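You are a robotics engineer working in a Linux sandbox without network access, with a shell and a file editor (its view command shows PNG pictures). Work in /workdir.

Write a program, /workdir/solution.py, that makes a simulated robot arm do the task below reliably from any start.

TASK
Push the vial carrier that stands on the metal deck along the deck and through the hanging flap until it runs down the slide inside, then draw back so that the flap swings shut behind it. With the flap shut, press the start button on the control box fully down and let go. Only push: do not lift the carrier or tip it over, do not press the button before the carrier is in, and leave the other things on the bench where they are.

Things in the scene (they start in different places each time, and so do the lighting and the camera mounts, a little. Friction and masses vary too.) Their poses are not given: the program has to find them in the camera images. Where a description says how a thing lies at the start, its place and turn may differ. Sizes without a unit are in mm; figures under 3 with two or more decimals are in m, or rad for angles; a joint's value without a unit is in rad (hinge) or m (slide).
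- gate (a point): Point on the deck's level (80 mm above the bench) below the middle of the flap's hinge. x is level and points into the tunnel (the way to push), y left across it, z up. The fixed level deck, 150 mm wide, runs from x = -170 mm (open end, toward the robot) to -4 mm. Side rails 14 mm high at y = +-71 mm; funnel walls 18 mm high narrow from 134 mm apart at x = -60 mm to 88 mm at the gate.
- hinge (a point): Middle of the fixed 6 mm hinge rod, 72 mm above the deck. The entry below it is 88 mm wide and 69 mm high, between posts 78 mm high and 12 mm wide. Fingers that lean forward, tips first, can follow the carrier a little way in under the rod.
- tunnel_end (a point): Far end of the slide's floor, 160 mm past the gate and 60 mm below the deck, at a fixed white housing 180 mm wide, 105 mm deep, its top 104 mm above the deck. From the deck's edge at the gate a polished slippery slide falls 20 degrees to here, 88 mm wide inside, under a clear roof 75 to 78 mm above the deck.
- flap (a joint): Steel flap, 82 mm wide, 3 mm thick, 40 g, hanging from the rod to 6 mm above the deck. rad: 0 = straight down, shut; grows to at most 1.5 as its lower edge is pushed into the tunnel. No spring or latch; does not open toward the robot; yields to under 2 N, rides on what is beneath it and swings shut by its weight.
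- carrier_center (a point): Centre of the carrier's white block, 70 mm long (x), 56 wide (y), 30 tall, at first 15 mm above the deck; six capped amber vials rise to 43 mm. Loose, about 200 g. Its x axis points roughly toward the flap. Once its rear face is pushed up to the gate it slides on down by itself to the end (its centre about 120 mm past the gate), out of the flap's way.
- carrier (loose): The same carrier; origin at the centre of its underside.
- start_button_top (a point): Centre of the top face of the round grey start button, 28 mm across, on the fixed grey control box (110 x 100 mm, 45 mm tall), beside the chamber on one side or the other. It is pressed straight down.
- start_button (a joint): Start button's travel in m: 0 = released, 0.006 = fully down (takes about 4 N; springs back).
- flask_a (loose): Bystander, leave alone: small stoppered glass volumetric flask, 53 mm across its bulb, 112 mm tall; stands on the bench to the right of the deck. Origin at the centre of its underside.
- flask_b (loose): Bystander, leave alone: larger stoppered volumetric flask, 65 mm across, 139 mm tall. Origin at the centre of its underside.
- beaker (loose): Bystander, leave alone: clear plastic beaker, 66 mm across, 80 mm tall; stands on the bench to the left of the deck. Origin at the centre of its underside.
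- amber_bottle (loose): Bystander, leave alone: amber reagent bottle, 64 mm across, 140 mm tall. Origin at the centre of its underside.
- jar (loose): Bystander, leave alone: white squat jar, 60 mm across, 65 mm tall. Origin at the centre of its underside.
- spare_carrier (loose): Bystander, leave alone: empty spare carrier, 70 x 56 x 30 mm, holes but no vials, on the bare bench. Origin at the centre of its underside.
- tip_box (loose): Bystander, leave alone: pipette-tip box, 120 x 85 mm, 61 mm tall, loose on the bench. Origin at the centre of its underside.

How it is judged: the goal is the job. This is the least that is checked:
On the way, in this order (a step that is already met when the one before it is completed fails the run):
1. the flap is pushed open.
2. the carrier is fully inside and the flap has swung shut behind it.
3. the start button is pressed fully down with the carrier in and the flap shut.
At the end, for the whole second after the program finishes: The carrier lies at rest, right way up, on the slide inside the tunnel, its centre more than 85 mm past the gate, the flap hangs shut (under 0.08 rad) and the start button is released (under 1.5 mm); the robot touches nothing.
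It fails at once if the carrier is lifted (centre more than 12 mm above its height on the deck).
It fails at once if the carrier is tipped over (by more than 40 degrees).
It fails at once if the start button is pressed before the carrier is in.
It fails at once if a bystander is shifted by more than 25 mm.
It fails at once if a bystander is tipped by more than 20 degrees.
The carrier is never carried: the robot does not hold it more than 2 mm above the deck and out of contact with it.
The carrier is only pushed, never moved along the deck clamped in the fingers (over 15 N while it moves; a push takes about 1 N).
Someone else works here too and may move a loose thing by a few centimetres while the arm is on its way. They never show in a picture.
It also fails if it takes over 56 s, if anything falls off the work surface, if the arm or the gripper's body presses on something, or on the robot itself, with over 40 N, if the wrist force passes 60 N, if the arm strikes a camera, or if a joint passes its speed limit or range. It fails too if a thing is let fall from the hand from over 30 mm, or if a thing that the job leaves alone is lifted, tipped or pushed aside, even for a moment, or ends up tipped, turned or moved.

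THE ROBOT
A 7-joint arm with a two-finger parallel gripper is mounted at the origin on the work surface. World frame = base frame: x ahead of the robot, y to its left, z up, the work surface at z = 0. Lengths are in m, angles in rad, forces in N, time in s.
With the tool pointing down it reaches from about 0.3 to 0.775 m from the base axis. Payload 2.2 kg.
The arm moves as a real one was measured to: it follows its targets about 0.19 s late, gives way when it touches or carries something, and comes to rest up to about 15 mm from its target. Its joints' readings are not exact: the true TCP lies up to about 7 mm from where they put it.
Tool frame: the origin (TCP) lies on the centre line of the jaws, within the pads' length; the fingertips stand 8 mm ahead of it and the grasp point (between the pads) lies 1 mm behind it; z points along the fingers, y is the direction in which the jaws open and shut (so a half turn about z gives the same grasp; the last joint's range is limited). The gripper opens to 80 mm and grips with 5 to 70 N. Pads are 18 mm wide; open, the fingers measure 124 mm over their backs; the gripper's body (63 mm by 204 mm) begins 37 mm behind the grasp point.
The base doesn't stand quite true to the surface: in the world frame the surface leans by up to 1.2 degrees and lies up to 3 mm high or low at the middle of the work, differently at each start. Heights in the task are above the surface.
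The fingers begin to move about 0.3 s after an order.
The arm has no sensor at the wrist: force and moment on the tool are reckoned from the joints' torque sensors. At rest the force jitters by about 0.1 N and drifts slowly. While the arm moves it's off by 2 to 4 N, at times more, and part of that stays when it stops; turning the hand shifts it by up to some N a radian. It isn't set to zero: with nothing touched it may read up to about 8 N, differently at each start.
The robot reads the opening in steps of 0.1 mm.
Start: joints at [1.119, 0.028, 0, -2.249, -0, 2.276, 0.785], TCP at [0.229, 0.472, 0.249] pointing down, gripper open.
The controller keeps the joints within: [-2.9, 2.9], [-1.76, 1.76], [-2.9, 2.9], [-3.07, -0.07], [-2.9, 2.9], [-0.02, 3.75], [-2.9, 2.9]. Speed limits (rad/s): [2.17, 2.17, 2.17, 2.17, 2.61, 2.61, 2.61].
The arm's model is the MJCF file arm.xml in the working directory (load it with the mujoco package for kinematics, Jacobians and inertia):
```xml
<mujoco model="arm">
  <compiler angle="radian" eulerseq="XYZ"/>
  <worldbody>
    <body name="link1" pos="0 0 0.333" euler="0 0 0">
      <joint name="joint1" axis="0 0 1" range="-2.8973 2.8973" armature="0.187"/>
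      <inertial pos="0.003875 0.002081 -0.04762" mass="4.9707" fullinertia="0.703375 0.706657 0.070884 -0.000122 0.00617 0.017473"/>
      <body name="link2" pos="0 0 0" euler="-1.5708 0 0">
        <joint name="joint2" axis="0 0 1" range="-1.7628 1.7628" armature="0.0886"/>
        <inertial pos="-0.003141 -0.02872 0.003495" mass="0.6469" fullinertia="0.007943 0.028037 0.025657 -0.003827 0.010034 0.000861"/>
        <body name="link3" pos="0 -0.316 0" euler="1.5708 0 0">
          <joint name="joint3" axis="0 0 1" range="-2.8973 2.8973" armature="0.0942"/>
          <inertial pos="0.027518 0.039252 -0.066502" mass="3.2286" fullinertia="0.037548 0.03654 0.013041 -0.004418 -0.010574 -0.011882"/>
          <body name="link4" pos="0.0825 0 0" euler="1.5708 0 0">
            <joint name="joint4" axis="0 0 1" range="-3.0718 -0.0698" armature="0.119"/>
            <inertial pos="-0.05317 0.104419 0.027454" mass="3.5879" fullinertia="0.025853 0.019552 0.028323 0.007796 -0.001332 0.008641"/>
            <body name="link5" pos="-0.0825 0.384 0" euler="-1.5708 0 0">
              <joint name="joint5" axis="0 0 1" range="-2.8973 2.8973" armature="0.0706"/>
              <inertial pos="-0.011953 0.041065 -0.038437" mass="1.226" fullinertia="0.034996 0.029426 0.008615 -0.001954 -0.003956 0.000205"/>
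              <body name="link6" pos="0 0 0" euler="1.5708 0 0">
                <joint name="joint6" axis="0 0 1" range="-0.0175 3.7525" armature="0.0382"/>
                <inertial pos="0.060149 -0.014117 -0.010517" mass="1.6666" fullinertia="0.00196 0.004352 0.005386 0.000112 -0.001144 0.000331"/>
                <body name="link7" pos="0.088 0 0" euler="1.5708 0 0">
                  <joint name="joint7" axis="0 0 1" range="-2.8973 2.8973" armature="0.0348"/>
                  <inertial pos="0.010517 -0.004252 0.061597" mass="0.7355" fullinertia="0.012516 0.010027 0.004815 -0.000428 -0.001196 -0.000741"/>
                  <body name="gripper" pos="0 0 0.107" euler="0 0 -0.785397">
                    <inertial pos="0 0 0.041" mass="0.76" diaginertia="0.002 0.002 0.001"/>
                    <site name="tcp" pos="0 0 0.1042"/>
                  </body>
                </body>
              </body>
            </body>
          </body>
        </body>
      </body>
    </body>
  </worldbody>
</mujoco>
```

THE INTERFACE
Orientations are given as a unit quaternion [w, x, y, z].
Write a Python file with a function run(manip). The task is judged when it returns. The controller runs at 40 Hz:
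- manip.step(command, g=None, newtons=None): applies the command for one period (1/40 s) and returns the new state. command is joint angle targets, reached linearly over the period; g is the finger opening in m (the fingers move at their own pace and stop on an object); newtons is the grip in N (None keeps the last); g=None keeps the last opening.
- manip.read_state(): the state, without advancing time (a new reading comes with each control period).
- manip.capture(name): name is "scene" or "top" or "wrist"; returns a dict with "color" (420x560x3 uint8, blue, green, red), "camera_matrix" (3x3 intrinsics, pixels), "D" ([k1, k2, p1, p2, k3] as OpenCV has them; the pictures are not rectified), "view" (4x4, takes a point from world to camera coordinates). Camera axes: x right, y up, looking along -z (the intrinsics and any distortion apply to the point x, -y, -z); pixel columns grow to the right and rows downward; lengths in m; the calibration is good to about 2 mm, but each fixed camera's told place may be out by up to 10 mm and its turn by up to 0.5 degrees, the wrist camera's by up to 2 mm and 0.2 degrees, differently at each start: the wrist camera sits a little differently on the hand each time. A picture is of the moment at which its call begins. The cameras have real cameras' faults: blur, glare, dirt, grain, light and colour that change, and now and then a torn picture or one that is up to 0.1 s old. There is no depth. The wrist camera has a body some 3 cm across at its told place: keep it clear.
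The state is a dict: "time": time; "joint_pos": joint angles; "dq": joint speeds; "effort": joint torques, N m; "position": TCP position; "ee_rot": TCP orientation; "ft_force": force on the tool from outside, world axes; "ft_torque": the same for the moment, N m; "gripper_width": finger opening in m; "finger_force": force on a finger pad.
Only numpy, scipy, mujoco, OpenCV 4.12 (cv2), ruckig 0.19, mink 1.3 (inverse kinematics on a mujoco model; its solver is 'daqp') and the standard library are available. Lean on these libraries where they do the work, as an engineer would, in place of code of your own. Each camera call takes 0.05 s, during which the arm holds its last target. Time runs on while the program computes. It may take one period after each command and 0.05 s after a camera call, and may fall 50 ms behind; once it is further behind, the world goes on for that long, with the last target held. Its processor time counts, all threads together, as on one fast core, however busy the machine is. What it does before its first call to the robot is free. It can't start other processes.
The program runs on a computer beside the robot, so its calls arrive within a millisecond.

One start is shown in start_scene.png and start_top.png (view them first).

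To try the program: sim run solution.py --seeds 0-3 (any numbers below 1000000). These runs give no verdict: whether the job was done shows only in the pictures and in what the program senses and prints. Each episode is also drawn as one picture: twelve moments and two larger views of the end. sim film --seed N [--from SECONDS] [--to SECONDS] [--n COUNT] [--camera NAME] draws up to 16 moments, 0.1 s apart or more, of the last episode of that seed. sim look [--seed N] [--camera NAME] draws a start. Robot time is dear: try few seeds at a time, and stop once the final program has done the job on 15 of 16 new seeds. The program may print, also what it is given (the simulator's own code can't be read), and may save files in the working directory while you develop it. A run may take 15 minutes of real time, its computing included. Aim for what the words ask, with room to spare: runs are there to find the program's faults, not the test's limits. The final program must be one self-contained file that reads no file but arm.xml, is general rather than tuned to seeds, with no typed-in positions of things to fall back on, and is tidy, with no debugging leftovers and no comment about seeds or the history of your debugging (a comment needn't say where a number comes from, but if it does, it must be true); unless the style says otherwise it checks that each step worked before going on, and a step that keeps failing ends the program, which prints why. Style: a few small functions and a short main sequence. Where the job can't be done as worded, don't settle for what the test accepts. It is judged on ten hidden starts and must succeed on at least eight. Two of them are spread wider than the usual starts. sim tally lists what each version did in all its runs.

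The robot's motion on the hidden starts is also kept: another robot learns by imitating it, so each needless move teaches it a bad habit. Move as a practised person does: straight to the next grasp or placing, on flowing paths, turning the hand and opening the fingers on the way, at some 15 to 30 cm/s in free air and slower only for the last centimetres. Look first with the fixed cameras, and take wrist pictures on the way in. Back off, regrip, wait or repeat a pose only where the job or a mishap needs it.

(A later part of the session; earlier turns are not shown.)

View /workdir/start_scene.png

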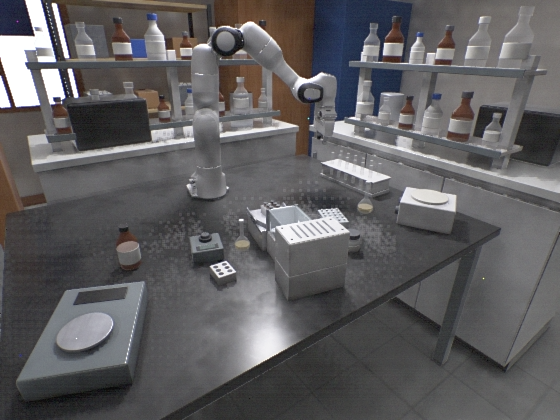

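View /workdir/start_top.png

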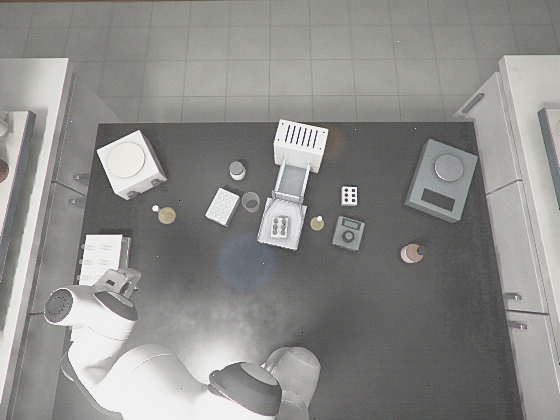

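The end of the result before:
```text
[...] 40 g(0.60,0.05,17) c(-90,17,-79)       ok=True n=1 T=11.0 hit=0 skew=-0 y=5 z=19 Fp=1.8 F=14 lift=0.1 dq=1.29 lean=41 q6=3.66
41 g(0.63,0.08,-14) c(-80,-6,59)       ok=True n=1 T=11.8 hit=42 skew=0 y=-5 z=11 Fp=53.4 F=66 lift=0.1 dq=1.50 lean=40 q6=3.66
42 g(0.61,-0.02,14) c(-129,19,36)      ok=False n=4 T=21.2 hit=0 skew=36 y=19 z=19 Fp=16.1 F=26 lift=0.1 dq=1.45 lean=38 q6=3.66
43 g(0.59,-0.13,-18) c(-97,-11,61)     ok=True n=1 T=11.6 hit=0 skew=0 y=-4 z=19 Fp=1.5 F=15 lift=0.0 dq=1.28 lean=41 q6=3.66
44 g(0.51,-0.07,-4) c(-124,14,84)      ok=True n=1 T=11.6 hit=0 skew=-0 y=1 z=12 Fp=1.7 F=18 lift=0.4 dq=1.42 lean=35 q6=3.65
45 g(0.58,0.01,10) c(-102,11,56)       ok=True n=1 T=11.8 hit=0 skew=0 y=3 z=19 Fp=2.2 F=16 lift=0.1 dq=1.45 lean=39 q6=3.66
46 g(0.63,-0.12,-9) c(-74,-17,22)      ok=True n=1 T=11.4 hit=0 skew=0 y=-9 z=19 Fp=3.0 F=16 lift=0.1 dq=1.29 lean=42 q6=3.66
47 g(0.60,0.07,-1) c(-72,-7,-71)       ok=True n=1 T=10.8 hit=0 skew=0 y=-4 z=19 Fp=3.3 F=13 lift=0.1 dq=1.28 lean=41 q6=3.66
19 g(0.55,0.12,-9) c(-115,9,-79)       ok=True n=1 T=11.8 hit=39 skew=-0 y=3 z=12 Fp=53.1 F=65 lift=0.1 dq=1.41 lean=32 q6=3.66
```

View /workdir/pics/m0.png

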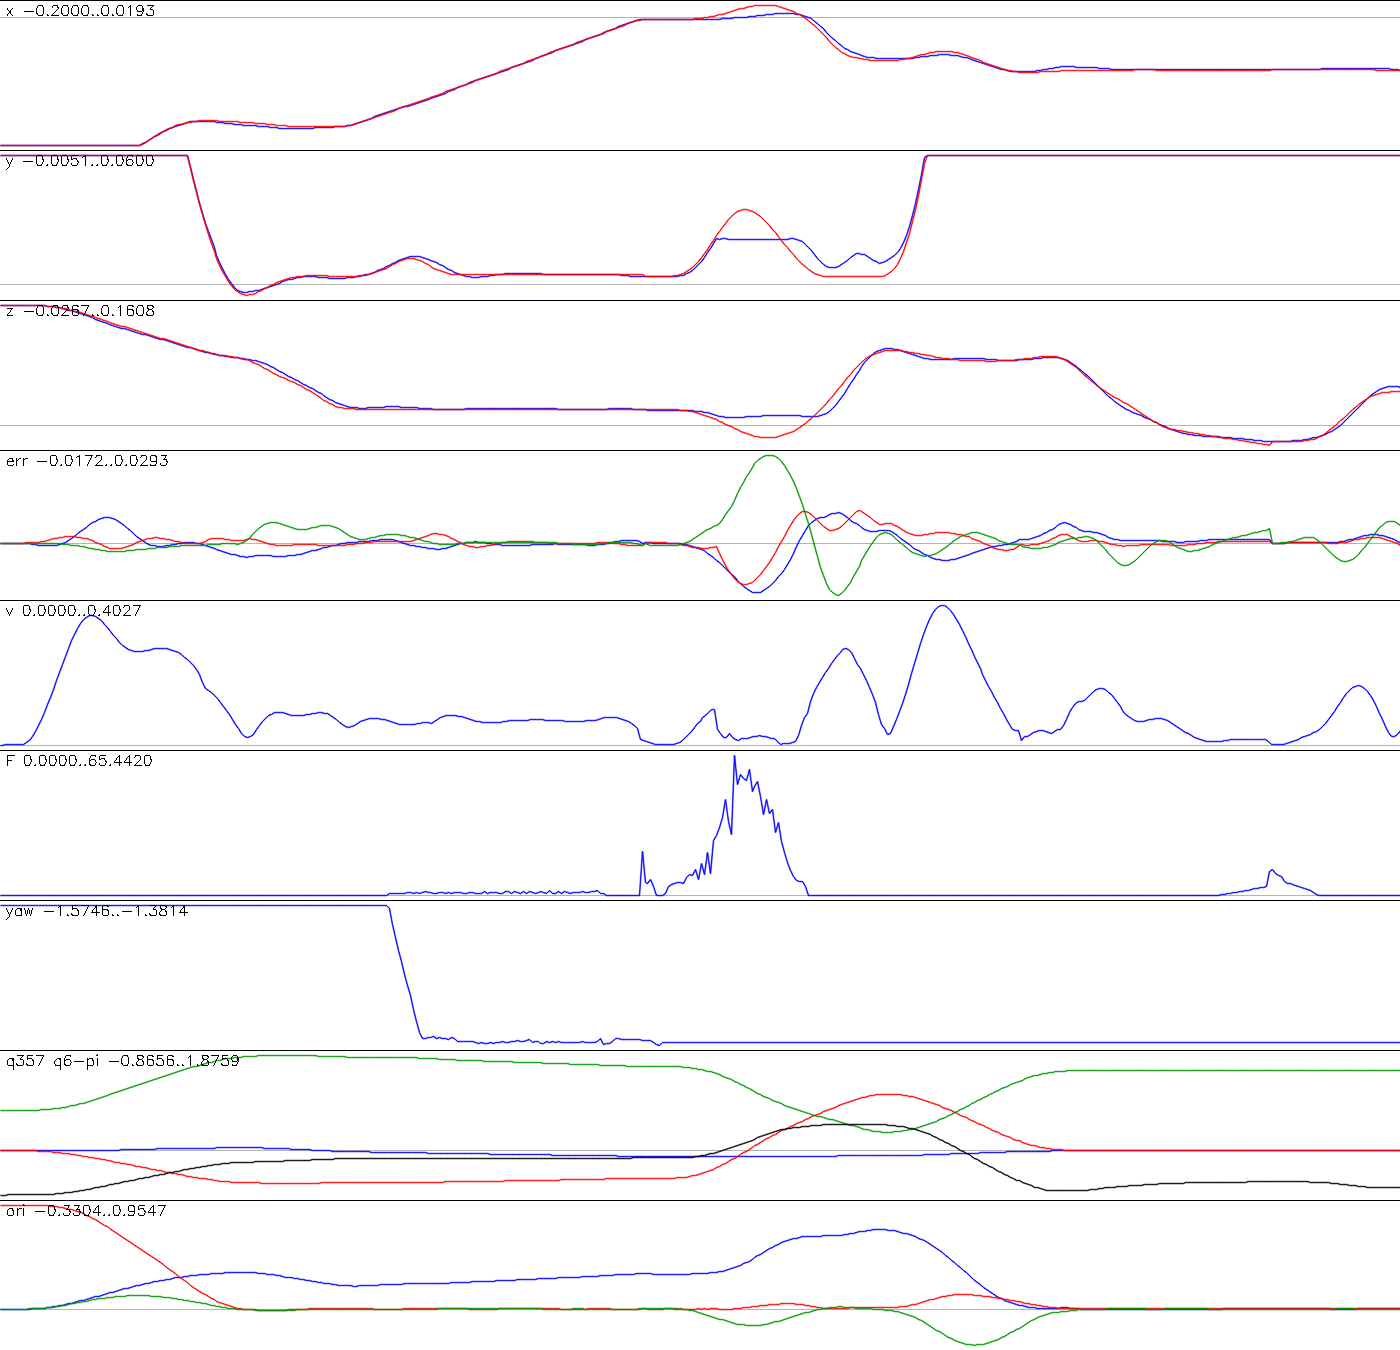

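```bash
cd /workdir; python - <<'E'
s=open('solution.py').read()
a=s.index("    def solve(");b=s.index("        hand = mink.FrameTask")
s=s[:a]+'''    def solve(self, point, yaw, lean, guess):
        """Joint angles that put the nose at a point; the lean gives way at the wrist's limit."""
        limit = mink.ConfigurationLimit(self.model)
        if lean:  # Stay on one side of the wrist's singularity, which is at pi.
            limit.lower[5] = np.pi + 0.25
        else:
            limit.upper[5] = np.pi - 0.05
'''+s[b:]
s=s.replace("        self.limits = [mink.ConfigurationLimit(self.model)]\n","").replace("limits=self.limits","limits=[limit]").replace("self.config.update(guess)","self.config.update(guess.clip(limit.lower, limit.upper))")
s=s.replace('''        joints, guess = [self.goal], None
        for point in apply(frame, points):
            guess = self.solve(point, yaw_of(frame), lean, guess)
            joints.append(guess)
''','''        joints = [self.goal]
        for point in apply(frame, points):
            joints.append(self.solve(point, yaw_of(frame), lean, joints[-1]))
''').replace("self.goal = guess","self.goal = joints[-1]")
open('solution.py','w').write(s)
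s=open('dev/fake.py').read()
s=s.replace("('y',[L[:,2].clip(-.06,.06),L[:,5].clip(-.06,.06)])","('y',[L[:,2].clip(-.06,.06),L[:,5].clip(-.06,.06),L[:,8]])").replace("L[:,4].clip(-.2)]","L[:,4].clip(-.2),L[:,7].clip(-1,0)]")
open('dev/fake.py','w').write(s)
E
python dev/fake.py 0 80 | grep -E "False|n=[2-4] |hit=[1-9]|z=(1[0-4]|[0-9]) |Stop"; python dev/fake.py 22 23; cp pics/m0.png pics/m1.png;python dev/fake.py 11 12
```

View /workdir/pics/m1.png

View /workdir/pics/m0.png

```text
Stopped: the carrier does not run down the slide.
Stopped: the point [ 0.365 -0.131  0.1  ] is out of reach.
Stopped: the point [ 0.387 -0.023  0.102] is out of reach.
Stopped: the carrier does not run down the slide.
Stopped: the point [ 0.383 -0.053  0.102] is out of reach.
Stopped: the carrier does not run down the slide.
Stopped: the carrier does not run down the slide.
Stopped: the carrier does not run down the slide.
Stopped: the carrier does not run down the slide.
Stopped: the carrier does not run down the slide.
Stopped: the carrier does not run down the slide.
Stopped: the carrier does not run down the slide.
1 g(0.57,0.13,-13) c(-115,-3,81)       ok=True n=1 T=11.9 hit=47 skew=0 y=0 z=18 Fp=2.0 F=183 lift=0.1 dq=2.37 lean=41 q6=3.66
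3 g(0.50,-0.07,11) c(-129,-3,15)       ok=True n=2 T=16.8 hit=0 skew=0 y=1 z=22 Fp=1.4 F=24 lift=0.1 dq=1.59 lean=33 q6=3.66
11 g(0.51,-0.00,4) c(-125,17,-85)      ok=True n=2 T=18.1 hit=0 skew=0 y=3 z=19 Fp=1.7 F=24 lift=0.1 dq=1.45 lean=28 q6=3.65
13 g(0.62,0.10,12) c(-130,18,-43)      ok=True n=2 T=16.1 hit=0 skew=0 y=5 z=21 Fp=1.2 F=12 lift=0.0 dq=1.29 lean=42 q6=3.66
22 g(0.54,-0.08,-16) c(-105,20,28)     ok=False n=4 T=20.3 hit=0 skew=28 y=20 z=15 Fp=12.5 F=22 lift=0.1 dq=1.44 lean=33 q6=3.66
25 g(0.51,-0.14,-11) c(-135,-12,-24)   ok=False n=2 T=9.3 hit=0 skew=-24 y=-12 z=22 Fp=1.6 F=47 lift=0.1 dq=1.46 lean=23 q6=3.68
29 g(0.50,0.00,1) c(-127,-19,-42)      ok=False n=2 T=9.8 hit=0 skew=-42 y=-19 z=22 Fp=1.0 F=25 lift=0.2 dq=1.51 lean=22 q6=3.66
35 g(0.54,-0.01,16) c(-129,-20,80)     ok=True n=2 T=17.6 hit=0 skew=0 y=-3 z=21 Fp=4.4 F=38 lift=0.2 dq=1.59 lean=34 q6=3.67
36 g(0.52,-0.03,15) c(-91,0,-17)       ok=True n=2 T=16.5 hit=0 skew=0 y=3 z=21 Fp=32.1 F=32 lift=0.3 dq=1.69 lean=32 q6=3.67
42 g(0.61,-0.02,14) c(-129,19,36)      ok=False n=4 T=19.6 hit=0 skew=36 y=19 z=20 Fp=17.5 F=24 lift=0.1 dq=0.81 lean=38 q6=3.66
44 g(0.51,-0.07,-4) c(-124,14,84)      ok=False n=1 T=3.4 hit=0 skew=-6 y=14 z=0 Fp=0.0 F=0 lift=-0.0 dq=1.23 lean=23 q6=3.39
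48 g(0.55,0.03,1) c(-93,15,35)         ok=False n=4 T=21.9 hit=0 skew=35 y=15 z=19 Fp=3.4 F=23 lift=0.1 dq=1.41 lean=33 q6=3.66
55 g(0.61,0.10,-11) c(-103,10,-49)     ok=False n=4 T=19.1 hit=0 skew=41 y=10 z=17 Fp=24.1 F=24 lift=0.1 dq=0.94 lean=40 q6=3.66
61 g(0.55,0.08,6) c(-107,20,38)        ok=False n=4 T=22.1 hit=0 skew=38 y=20 z=17 Fp=14.0 F=22 lift=0.1 dq=1.44 lean=25 q6=3.66
64 g(0.63,0.01,-16) c(-79,-17,-33)     ok=False n=4 T=18.6 hit=0 skew=-33 y=-17 z=19 Fp=24.2 F=24 lift=0.1 dq=0.78 lean=40 q6=3.66
65 g(0.50,0.01,-5) c(-74,4,-49)        ok=True n=2 T=17.0 hit=0 skew=4 y=-2 z=17 Fp=1.1 F=22 lift=0.0 dq=1.48 lean=34 q6=3.67
69 g(0.58,0.01,14) c(-104,13,42)       ok=False n=4 T=23.6 hit=0 skew=42 y=13 z=20 Fp=16.0 F=18 lift=0.0 dq=1.51 lean=31 q6=3.66
71 g(0.53,0.01,10) c(-122,-18,24)      ok=True n=2 T=18.3 hit=0 skew=0 y=-0 z=20 Fp=1.7 F=25 lift=0.0 dq=1.54 lean=30 q6=3.66
75 g(0.52,-0.10,6) c(-74,10,33)        ok=False n=4 T=21.9 hit=0 skew=33 y=10 z=19 Fp=12.5 F=25 lift=0.1 dq=1.36 lean=30 q6=3.67
79 g(0.63,-0.12,16) c(-129,-15,-84)    ok=False n=4 T=20.3 hit=0 skew=6 y=-15 z=18 Fp=23.3 F=23 lift=0.0 dq=0.89 lean=43 q6=3.66
Stopped: the carrier does not run down the slide.
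22 g(0.54,-0.08,-16) c(-105,20,28)     ok=False n=4 T=20.3 hit=0 skew=28 y=20 z=15 Fp=12.5 F=22 lift=0.1 dq=1.44 lean=33 q6=3.66
11 g(0.51,-0.00,4) c(-125,17,-85)      ok=True n=2 T=18.1 hit=0 skew=0 y=3 z=19 Fp=1.7 F=24 lift=0.1 dq=1.45 lean=28 q6=3.65
```

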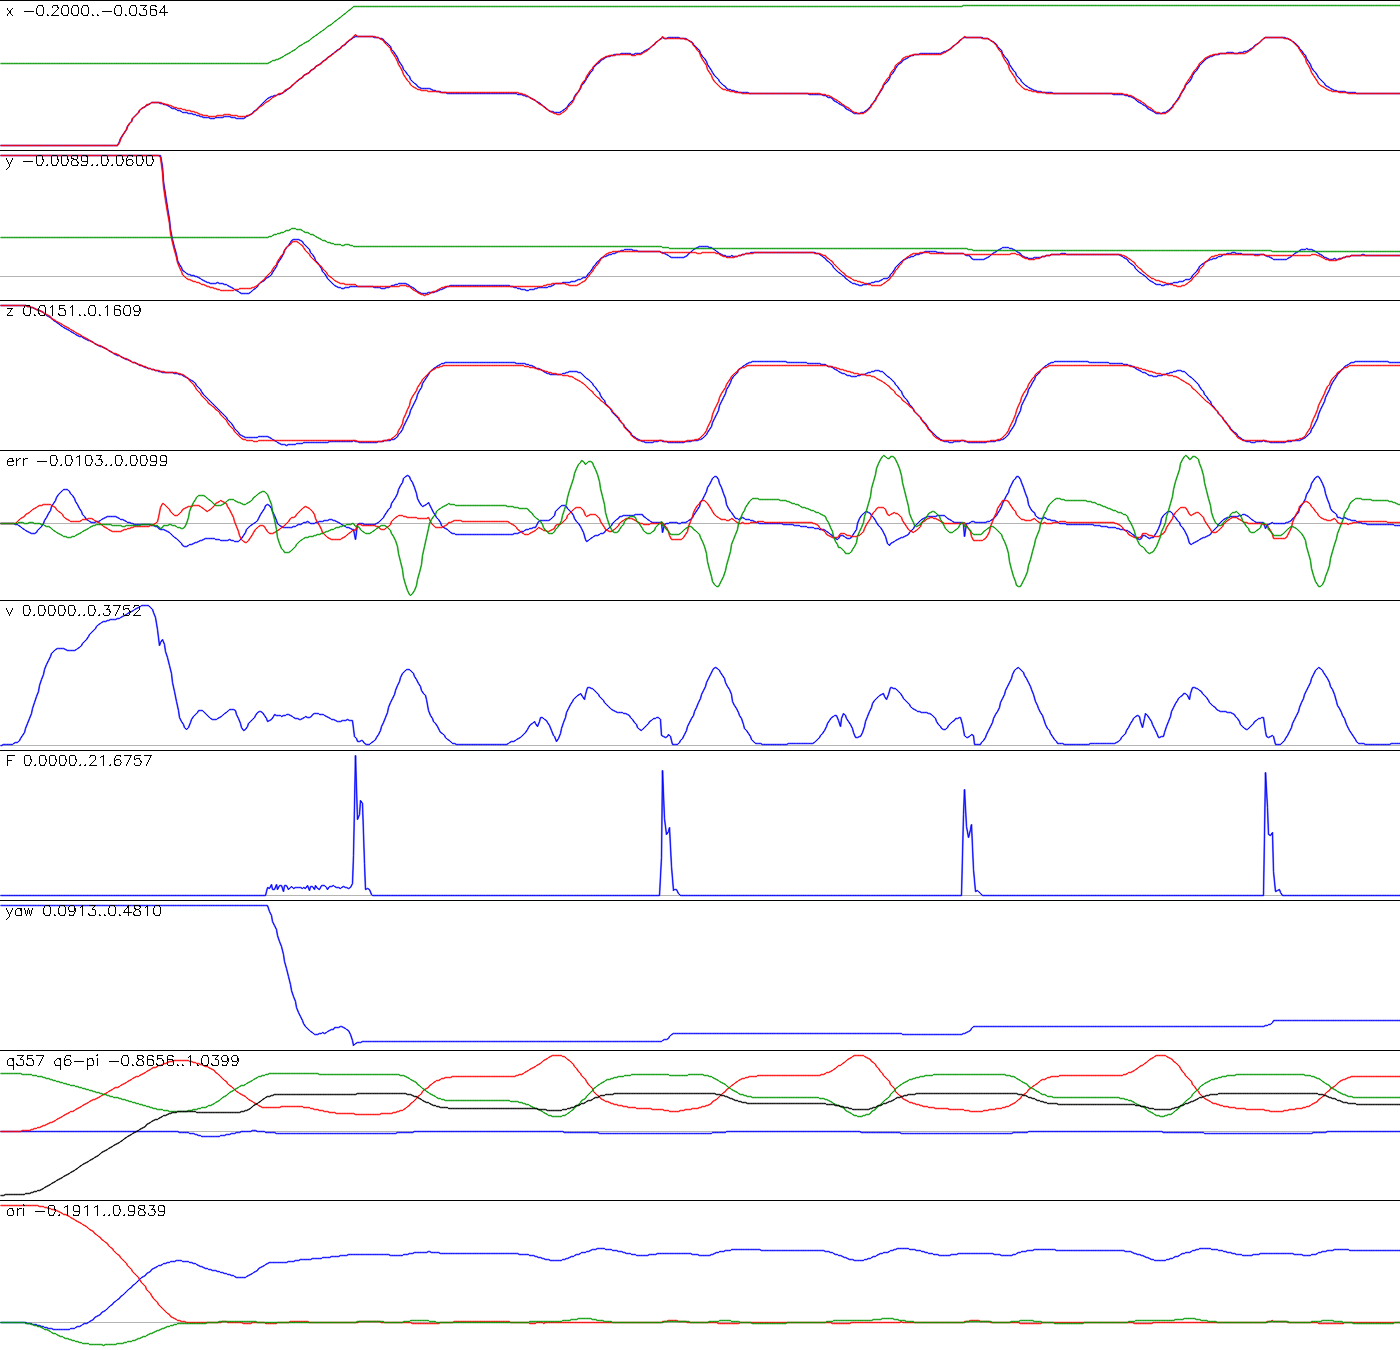

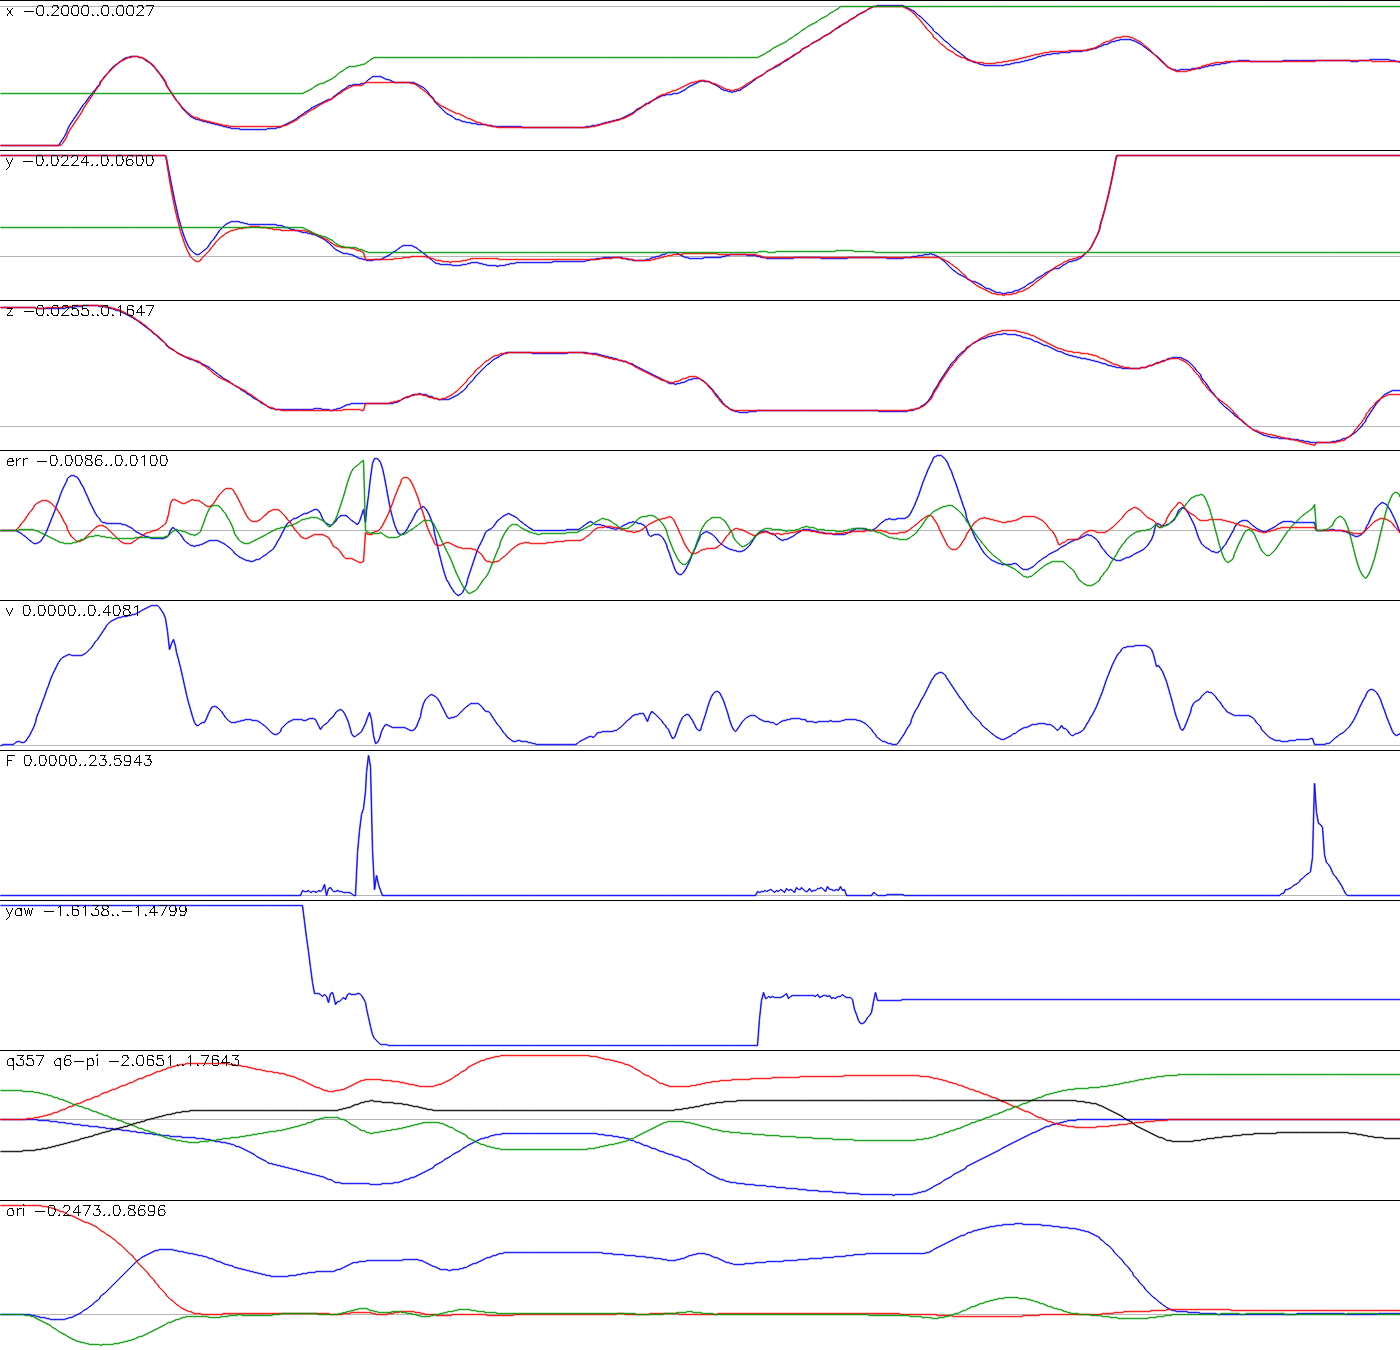

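```bash
cd /workdir; cat > dev/ed.py <<'E'
class Ed:
    def __init__(s,p): s.p=p;s.t=open(p).read()
    def rep(s,a,b):
        assert a in s.t,a;s.t=s.t.replace(a,b);open(s.p,'w').write(s.t)
    def span(s,a,b,new):
        i=s.t.index(a);j=s.t.index(b,i) if b else len(s.t);s.t=s.t[:i]+new+s.t[j:];open(s.p,'w').write(s.t)
E
python - <<'E'
from dev.ed import Ed
e=Ed('solution.py')
e.span("    def solve(","    def planned(",'''    def solve(self, point, yaw, lean, guess):
        """Joint angles that put the nose at a point; the lean gives way at the joints' limits."""
        limit = mink.ConfigurationLimit(self.model)
        limit.lower[4], limit.upper[4] = -1.4, 1.4
        if lean:  # Keep to one side of the wrist's singularity, which is at pi.
            limit.lower[5] = np.pi + 0.1
        else:
            limit.upper[5] = np.pi
        hand = mink.FrameTask("nose", "site", 20.0, [1.0, 0.1 if lean else 1.0, 1.0])
        hand.set_target(mink.SE3.from_matrix(pose(*point, yaw, -lean, np.pi)))
        untwisted = mink.PostureTask(self.model, [0, 0, 1.0, 0, 0.07, 0, 0])
        untwisted.set_target(np.zeros(7))
        self.config.update(guess.clip(limit.lower, limit.upper))
        for _ in range(25):
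            step = mink.solve_ik(self.config, [hand, untwisted], 1.0, "daqp", 1e-3, limits=[limit])
            self.config.integrate_inplace(step, 0.3 / max(abs(step).max(), 0.3))
            if abs(step).max() < 5e-3:
                break
        joints = self.config.q
        if np.linalg.norm(self.nose(joints) - point) > 0.004:
            raise StepFailed(f"the point {np.round(point, 3)} is out of reach")
        return joints

    def move(self, frame, waypoints, speed, lean=0.0):
        """Start a stroke of the nose through waypoints (x, y, z, yaw) given in a frame."""
        joints = [self.goal]
        for *point, yaw in waypoints:
            joints.append(self.solve(apply(frame, point), yaw_of(frame) + yaw, lean, joints[-1]))
        joints = np.linspace(*joints, 8) if len(joints) == 2 else np.array(joints)
        self.strokes.append(Stroke(joints, [self.nose(q) for q in joints], speed, self.clock))
        self.goal = joints[-1]

''')
e.rep("self.model.jnt_range += [0.1, -0.1]","self.model.jnt_range += [0.07, -0.1]")
e.rep("low - 0.06, high + 0.06","low - 0.04, high + 0.06")
e.span("def rear_face(","def find_carrier(",'''def rear_face(carrier):
    """The carrier's face nearest the robot: (its skew to the gate, its distance from the centre)."""
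    quarters = round(yaw_of(carrier) / (np.pi / 2))
    return yaw_of(carrier) - quarters * np.pi / 2, 0.028 if quarters % 2 else 0.035


def heading_to_middle(y):
    """The heading that brings a carrier at y back toward the middle of the deck."""
    return -np.sign(y) * np.clip((abs(y) - 0.002) / 0.04, 0, 0.3)


def push_path(carrier):
    """Nose waypoints in the gate's frame, from just behind the carrier up to the gate.

    Aslant or off centre the carrier would jam in the entry. So one end of the nose pushes
    near the trailing corner until the rear face lies against both fingers, and from then on
    the hand's yaw steers it.
    """
    step, turning_radius = 0.003, 0.028
    skew, depth = rear_face(carrier)
    centre = complex(*carrier[:2, 3])
    nose_end = 1j * np.copysign(NOSE_HALF_WIDTH, skew - heading_to_middle(centre.imag))
    noses, yaws = [], []
    while len(noses) < 2 or noses[-1].real < PUSH_END:
        yaw = heading_to_middle(centre.imag) * np.clip(-centre.real / 0.03, 0, 1)
        noses.append(centre + (nose_end - depth) * np.exp(1j * skew) - nose_end * np.exp(1j * yaw))
        yaws.append(yaw)
        centre += step * np.exp(1j * skew)
        skew += np.clip(yaw - skew, -step / turning_radius, step / turning_radius)
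    noses, yaws = np.r_[noses[0] - STAND_OFF, noses], np.r_[yaws[0], yaws]
    distance = np.r_[0, np.cumsum(abs(np.diff(noses)))]
    x, y, yaw = (np.interp(np.linspace(0, distance[-1], 13), distance, values)
                 for values in (noses.real, noses.imag, yaws))
    room = np.interp(x, (-0.07, -0.01), (0.04, 0.008))
    return np.c_[x.clip(max=PUSH_END), y.clip(-room, room), np.full(len(x), PUSH_HEIGHT), yaw]


''')
e.rep("PUSH_END = 0.0\n","STAND_OFF = 0.02\nPUSH_END = 0.0\n")
e.rep("[(-0.165, 0, 0.09)]","[(-0.16, 0, 0.09, 0)]")
e.rep("        arm.move(gate, [(*push_path(carrier)[0, :2], height)]","        x, y, _, yaw = push_path(carrier)[0]\n        arm.move(gate, [(x, y, height, yaw)]")
e.rep("squared_at = squaring_path(carrier)[0][-1, 0] + 0.005","squared_at = max(carrier[0, 3] + 0.005, -0.085)")
e.rep("np.radians(25)","np.radians(30)");e.rep("> 0.022)","> 0.025)")
e.span("    arm.move(gate, [(x - 0.025","    for attempt",'''    arm.move(gate, [(x - 0.025, y, z + 0.006, 0), (x - 0.052, y, z + 0.035, 0),
                    (x - 0.065, y, 0.1, 0)], FREE_SPEED, LEAN)
''')
e.rep("(NOSE[0], 0, height)","(NOSE[0], 0, height, 0)")
f=Ed('dev/fake.py');f.rep("uniform(.49,.64)","uniform(.51,.64)")
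E
python dev/fake.py 0 200 | grep -E "False|n=[2-4] |hit=[1-9]|z=(1[0-4]|[0-9]) |Stop|dq=(1.[6-9]|2)"; python dev/fake.py 22 23
```

View /workdir/pics/m0.png

```text
Stopped: the carrier does not run down the slide.
Stopped: the point [0.472 0.14  0.138] is out of reach.
Stopped: the point [0.502 0.092 0.1  ] is out of reach.
Stopped: the carrier does not run down the slide.
Stopped: the point [ 0.494 -0.145  0.138] is out of reach.
Stopped: the point [0.465 0.105 0.099] is out of reach.
Stopped: the carrier does not run down the slide.
Stopped: the point [0.466 0.169 0.098] is out of reach.
Stopped: the point [ 0.539 -0.137  0.101] is out of reach.
Stopped: the carrier does not run down the slide.
Stopped: the point [0.323 0.007 0.139] is out of reach.
Stopped: the point [ 0.476 -0.156  0.101] is out of reach.
Stopped: the point [0.495 0.137 0.099] is out of reach.
Stopped: the point [ 0.464 -0.225  0.137] is out of reach.
Stopped: the carrier does not run down the slide.
Stopped: the carrier does not run down the slide.
Stopped: the point [ 0.46  -0.184  0.138] is out of reach.
Stopped: the point [0.488 0.148 0.137] is out of reach.
Stopped: the carrier does not run down the slide.
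Stopped: the carrier does not run down the slide.
Stopped: the carrier does not run down the slide.
Stopped: the point [0.468 0.15  0.101] is out of reach.
0 g(0.59,-0.06,-17) c(-82,17,-87)      ok=True n=1 T=11.7 hit=0 skew=-4 y=3 z=11 Fp=2.7 F=15 lift=0.3 dq=1.60 lean=40 q6=3.66
1 g(0.58,0.13,-13) c(-115,-3,81)       ok=True n=1 T=10.9 hit=1 skew=4 y=2 z=12 Fp=22.3 F=22 lift=0.2 dq=1.57 lean=38 q6=3.66
8 g(0.55,0.14,-7) c(-78,-4,52)         ok=False n=4 T=19.7 hit=0 skew=-38 y=-4 z=17 Fp=17.2 F=27 lift=0.1 dq=1.43 lean=35 q6=3.66
10 g(0.63,-0.08,12) c(-102,-15,-63)    ok=False n=0 T=2.9 hit=0 skew=27 y=-15 z=0 Fp=0.0 F=0 lift=-0.0 dq=0.56 lean=16 q6=3.17
11 g(0.53,-0.00,4) c(-125,17,-85)      ok=True n=1 T=12.8 hit=0 skew=-1 y=-1 z=15 Fp=2.3 F=16 lift=0.0 dq=1.78 lean=36 q6=3.66
19 g(0.56,0.12,-9) c(-115,9,-79)       ok=True n=1 T=11.7 hit=0 skew=-0 y=-1 z=13 Fp=2.0 F=12 lift=0.1 dq=1.54 lean=39 q6=3.66
23 g(0.60,0.04,-14) c(-93,14,-69)      ok=True n=2 T=15.6 hit=0 skew=-1 y=5 z=11 Fp=25.9 F=26 lift=0.1 dq=1.77 lean=41 q6=3.66
29 g(0.52,0.00,1) c(-127,-19,-42)      ok=False n=0 T=2.4 hit=0 skew=-42 y=-19 z=0 Fp=0.0 F=0 lift=-0.0 dq=0.88 lean=21 q6=3.15
30 g(0.54,-0.02,-15) c(-84,15,17)      ok=True n=1 T=12.0 hit=0 skew=-3 y=-4 z=12 Fp=1.6 F=19 lift=0.1 dq=1.54 lean=37 q6=3.66
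31 g(0.63,-0.12,7) c(-91,-18,-5)       ok=False n=0 T=3.4 hit=0 skew=-5 y=-18 z=0 Fp=0.0 F=0 lift=-0.0 dq=0.56 lean=18 q6=3.24
32 g(0.53,0.02,-5) c(-90,19,-32)       ok=True n=1 T=12.1 hit=0 skew=-4 y=3 z=12 Fp=2.6 F=15 lift=0.2 dq=1.55 lean=36 q6=3.66
34 g(0.51,0.10,-10) c(-104,12,27)      ok=True n=1 T=12.0 hit=0 skew=-4 y=-8 z=12 Fp=3.3 F=21 lift=0.2 dq=1.63 lean=36 q6=3.66
38 g(0.57,-0.07,8) c(-74,-18,24)       ok=True n=2 T=15.9 hit=0 skew=4 y=-12 z=11 Fp=26.7 F=27 lift=0.1 dq=1.69 lean=39 q6=3.66
39 g(0.58,0.01,-14) c(-97,12,-35)      ok=True n=1 T=11.8 hit=0 skew=-0 y=16 z=13 Fp=1.8 F=13 lift=0.1 dq=1.64 lean=39 q6=3.66
44 g(0.53,-0.07,-4) c(-124,14,84)      ok=True n=1 T=12.7 hit=0 skew=-1 y=-1 z=19 Fp=1.6 F=17 lift=0.1 dq=1.87 lean=36 q6=3.66
53 g(0.51,0.06,-6) c(-128,7,78)        ok=True n=1 T=12.4 hit=0 skew=0 y=4 z=18 Fp=3.9 F=14 lift=0.1 dq=1.74 lean=35 q6=3.65
54 g(0.54,0.01,-16) c(-129,-2,14)      ok=True n=1 T=12.5 hit=0 skew=0 y=-8 z=18 Fp=1.6 F=20 lift=0.0 dq=1.63 lean=37 q6=3.66
55 g(0.62,0.10,-11) c(-103,10,-49)     ok=False n=1 T=2.8 hit=0 skew=41 y=10 z=0 Fp=0.0 F=0 lift=-0.0 dq=0.82 lean=20 q6=3.24
56 g(0.60,-0.14,18) c(-100,-11,40)     ok=False n=0 T=3.1 hit=0 skew=40 y=-11 z=0 Fp=0.0 F=0 lift=-0.0 dq=0.56 lean=13 q6=3.17
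57 g(0.60,-0.01,13) c(-109,-14,-29)    ok=True n=1 T=12.5 hit=0 skew=4 y=-2 z=13 Fp=2.7 F=13 lift=0.2 dq=1.66 lean=41 q6=3.66
61 g(0.56,0.08,6) c(-107,20,38)        ok=False n=4 T=25.3 hit=0 skew=38 y=20 z=14 Fp=13.4 F=22 lift=0.1 dq=1.64 lean=30 q6=3.70
66 g(0.63,0.05,-16) c(-104,14,22)      ok=False n=0 T=2.5 hit=0 skew=22 y=14 z=0 Fp=0.0 F=0 lift=-0.0 dq=0.59 lean=23 q6=3.24
75 g(0.54,-0.10,6) c(-74,10,33)        ok=False n=4 T=21.4 hit=0 skew=33 y=10 z=19 Fp=15.9 F=19 lift=0.0 dq=1.42 lean=32 q6=3.66
79 g(0.63,-0.12,16) c(-129,-15,-84)    ok=False n=0 T=3.1 hit=0 skew=6 y=-15 z=0 Fp=0.0 F=0 lift=-0.0 dq=0.56 lean=15 q6=3.17
82 g(0.64,0.10,-11) c(-108,18,86)      ok=False n=0 T=2.0 hit=0 skew=-4 y=18 z=0 Fp=0.0 F=0 lift=-0.0 dq=0.61 lean=21 q6=3.13
83 g(0.55,-0.13,5) c(-113,-10,-35)     ok=True n=1 T=12.9 hit=0 skew=2 y=-5 z=11 Fp=1.7 F=15 lift=0.2 dq=1.54 lean=39 q6=3.66
104 g(0.62,0.05,-11) c(-111,10,-67)    ok=True n=1 T=11.7 hit=0 skew=-3 y=-4 z=13 Fp=2.1 F=14 lift=0.2 dq=1.57 lean=42 q6=3.66
105 g(0.59,0.14,-15) c(-109,-12,1)     ok=True n=1 T=11.6 hit=0 skew=2 y=-3 z=14 Fp=2.5 F=17 lift=0.1 dq=1.28 lean=41 q6=3.66
112 g(0.53,0.10,11) c(-130,-0,-87)     ok=True n=1 T=11.6 hit=0 skew=-0 y=-2 z=12 Fp=1.5 F=19 lift=0.1 dq=1.36 lean=36 q6=3.66
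113 g(0.52,-0.10,-13) c(-105,20,20)    ok=True n=1 T=13.2 hit=0 skew=-3 y=-4 z=20 Fp=1.1 F=14 lift=0.0 dq=1.81 lean=36 q6=3.66
124 g(0.61,0.08,18) c(-92,18,45)       ok=False n=4 T=20.5 hit=0 skew=45 y=18 z=20 Fp=9.6 F=21 lift=0.1 dq=1.39 lean=35 q6=3.66
126 g(0.51,0.12,-16) c(-127,-16,86)    ok=True n=1 T=12.2 hit=0 skew=2 y=-1 z=16 Fp=3.6 F=13 lift=0.2 dq=1.67 lean=36 q6=3.67
141 g(0.61,0.14,-19) c(-100,4,-57)     ok=False n=1 T=2.7 hit=0 skew=33 y=4 z=0 Fp=0.0 F=0 lift=-0.0 dq=0.70 lean=20 q6=3.24
143 g(0.56,0.13,0) c(-89,15,28)        ok=True n=1 T=11.3 hit=0 skew=-3 y=11 z=12 Fp=1.5 F=16 lift=0.1 dq=1.83 lean=39 q6=3.66
145 g(0.59,-0.06,14) c(-78,7,-52)      ok=False n=4 T=21.7 hit=0 skew=38 y=7 z=14 Fp=17.6 F=25 lift=0.1 dq=1.41 lean=35 q6=3.67
146 g(0.61,-0.03,-3) c(-76,-14,-29)    ok=True n=2 T=16.2 hit=0 skew=-31 y=-2 z=15 Fp=25.5 F=25 lift=0.1 dq=1.47 lean=41 q6=3.66
153 g(0.63,0.01,-15) c(-110,18,64)     ok=True n=2 T=15.7 hit=0 skew=-4 y=10 z=12 Fp=28.0 F=28 lift=0.2 dq=1.53 lean=43 q6=3.66
155 g(0.55,0.09,-5) c(-119,9,26)       ok=True n=1 T=12.5 hit=0 skew=-0 y=1 z=12 Fp=3.0 F=14 lift=0.2 dq=1.56 lean=38 q6=3.66
157 g(0.54,0.10,-4) c(-113,16,-55)     ok=True n=1 T=12.0 hit=0 skew=-2 y=2 z=10 Fp=3.0 F=20 lift=0.3 dq=1.67 lean=37 q6=3.66
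165 g(0.57,0.02,10) c(-79,-15,80)      ok=True n=1 T=11.6 hit=0 skew=7 y=-4 z=13 Fp=4.5 F=14 lift=0.2 dq=1.69 lean=38 q6=3.66
166 g(0.60,-0.09,8) c(-74,7,-48)       ok=False n=4 T=21.3 hit=0 skew=42 y=7 z=17 Fp=14.4 F=24 lift=0.0 dq=1.42 lean=35 q6=3.66
173 g(0.52,0.00,-8) c(-113,5,-1)       ok=True n=1 T=12.4 hit=0 skew=0 y=5 z=18 Fp=1.9 F=19 lift=0.1 dq=1.98 lean=35 q6=3.66
176 g(0.63,-0.10,16) c(-82,-6,66)      ok=False n=1 T=4.0 hit=0 skew=-24 y=-6 z=0 Fp=0.0 F=0 lift=-0.0 dq=0.73 lean=14 q6=3.24
178 g(0.61,-0.13,-19) c(-117,4,47)     ok=False n=4 T=20.7 hit=0 skew=-43 y=4 z=19 Fp=15.0 F=22 lift=0.1 dq=1.16 lean=38 q6=3.66
182 g(0.53,-0.05,-1) c(-84,-8,-36)     ok=False n=4 T=21.3 hit=0 skew=-36 y=-8 z=20 Fp=13.9 F=26 lift=0.0 dq=1.29 lean=32 q6=3.68
186 g(0.58,0.04,14) c(-95,18,40)       ok=False n=4 T=22.2 hit=0 skew=40 y=18 z=20 Fp=3.9 F=21 lift=0.0 dq=1.42 lean=30 q6=3.67
191 g(0.64,0.08,-15) c(-97,7,-18)      ok=True n=1 T=11.6 hit=0 skew=3 y=7 z=12 Fp=2.2 F=15 lift=0.2 dq=1.59 lean=43 q6=3.67
194 g(0.62,0.10,-9) c(-105,18,-3)      ok=False n=0 T=2.4 hit=0 skew=-3 y=18 z=0 Fp=0.0 F=0 lift=-0.0 dq=0.64 lean=24 q6=3.24
198 g(0.61,0.09,-16) c(-84,16,12)      ok=False n=0 T=1.9 hit=0 skew=12 y=16 z=0 Fp=0.0 F=0 lift=-0.0 dq=0.63 lean=19 q6=3.12
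199 g(0.60,0.03,-16) c(-99,20,-66)     ok=False n=1 T=3.1 hit=0 skew=24 y=20 z=0 Fp=0.0 F=0 lift=-0.0 dq=0.93 lean=23 q6=3.24
22 g(0.56,-0.08,-16) c(-105,20,28)     ok=True n=1 T=12.3 hit=0 skew=-5 y=8 z=17 Fp=2.2 F=18 lift=0.1 dq=1.29 lean=38 q6=3.66
```

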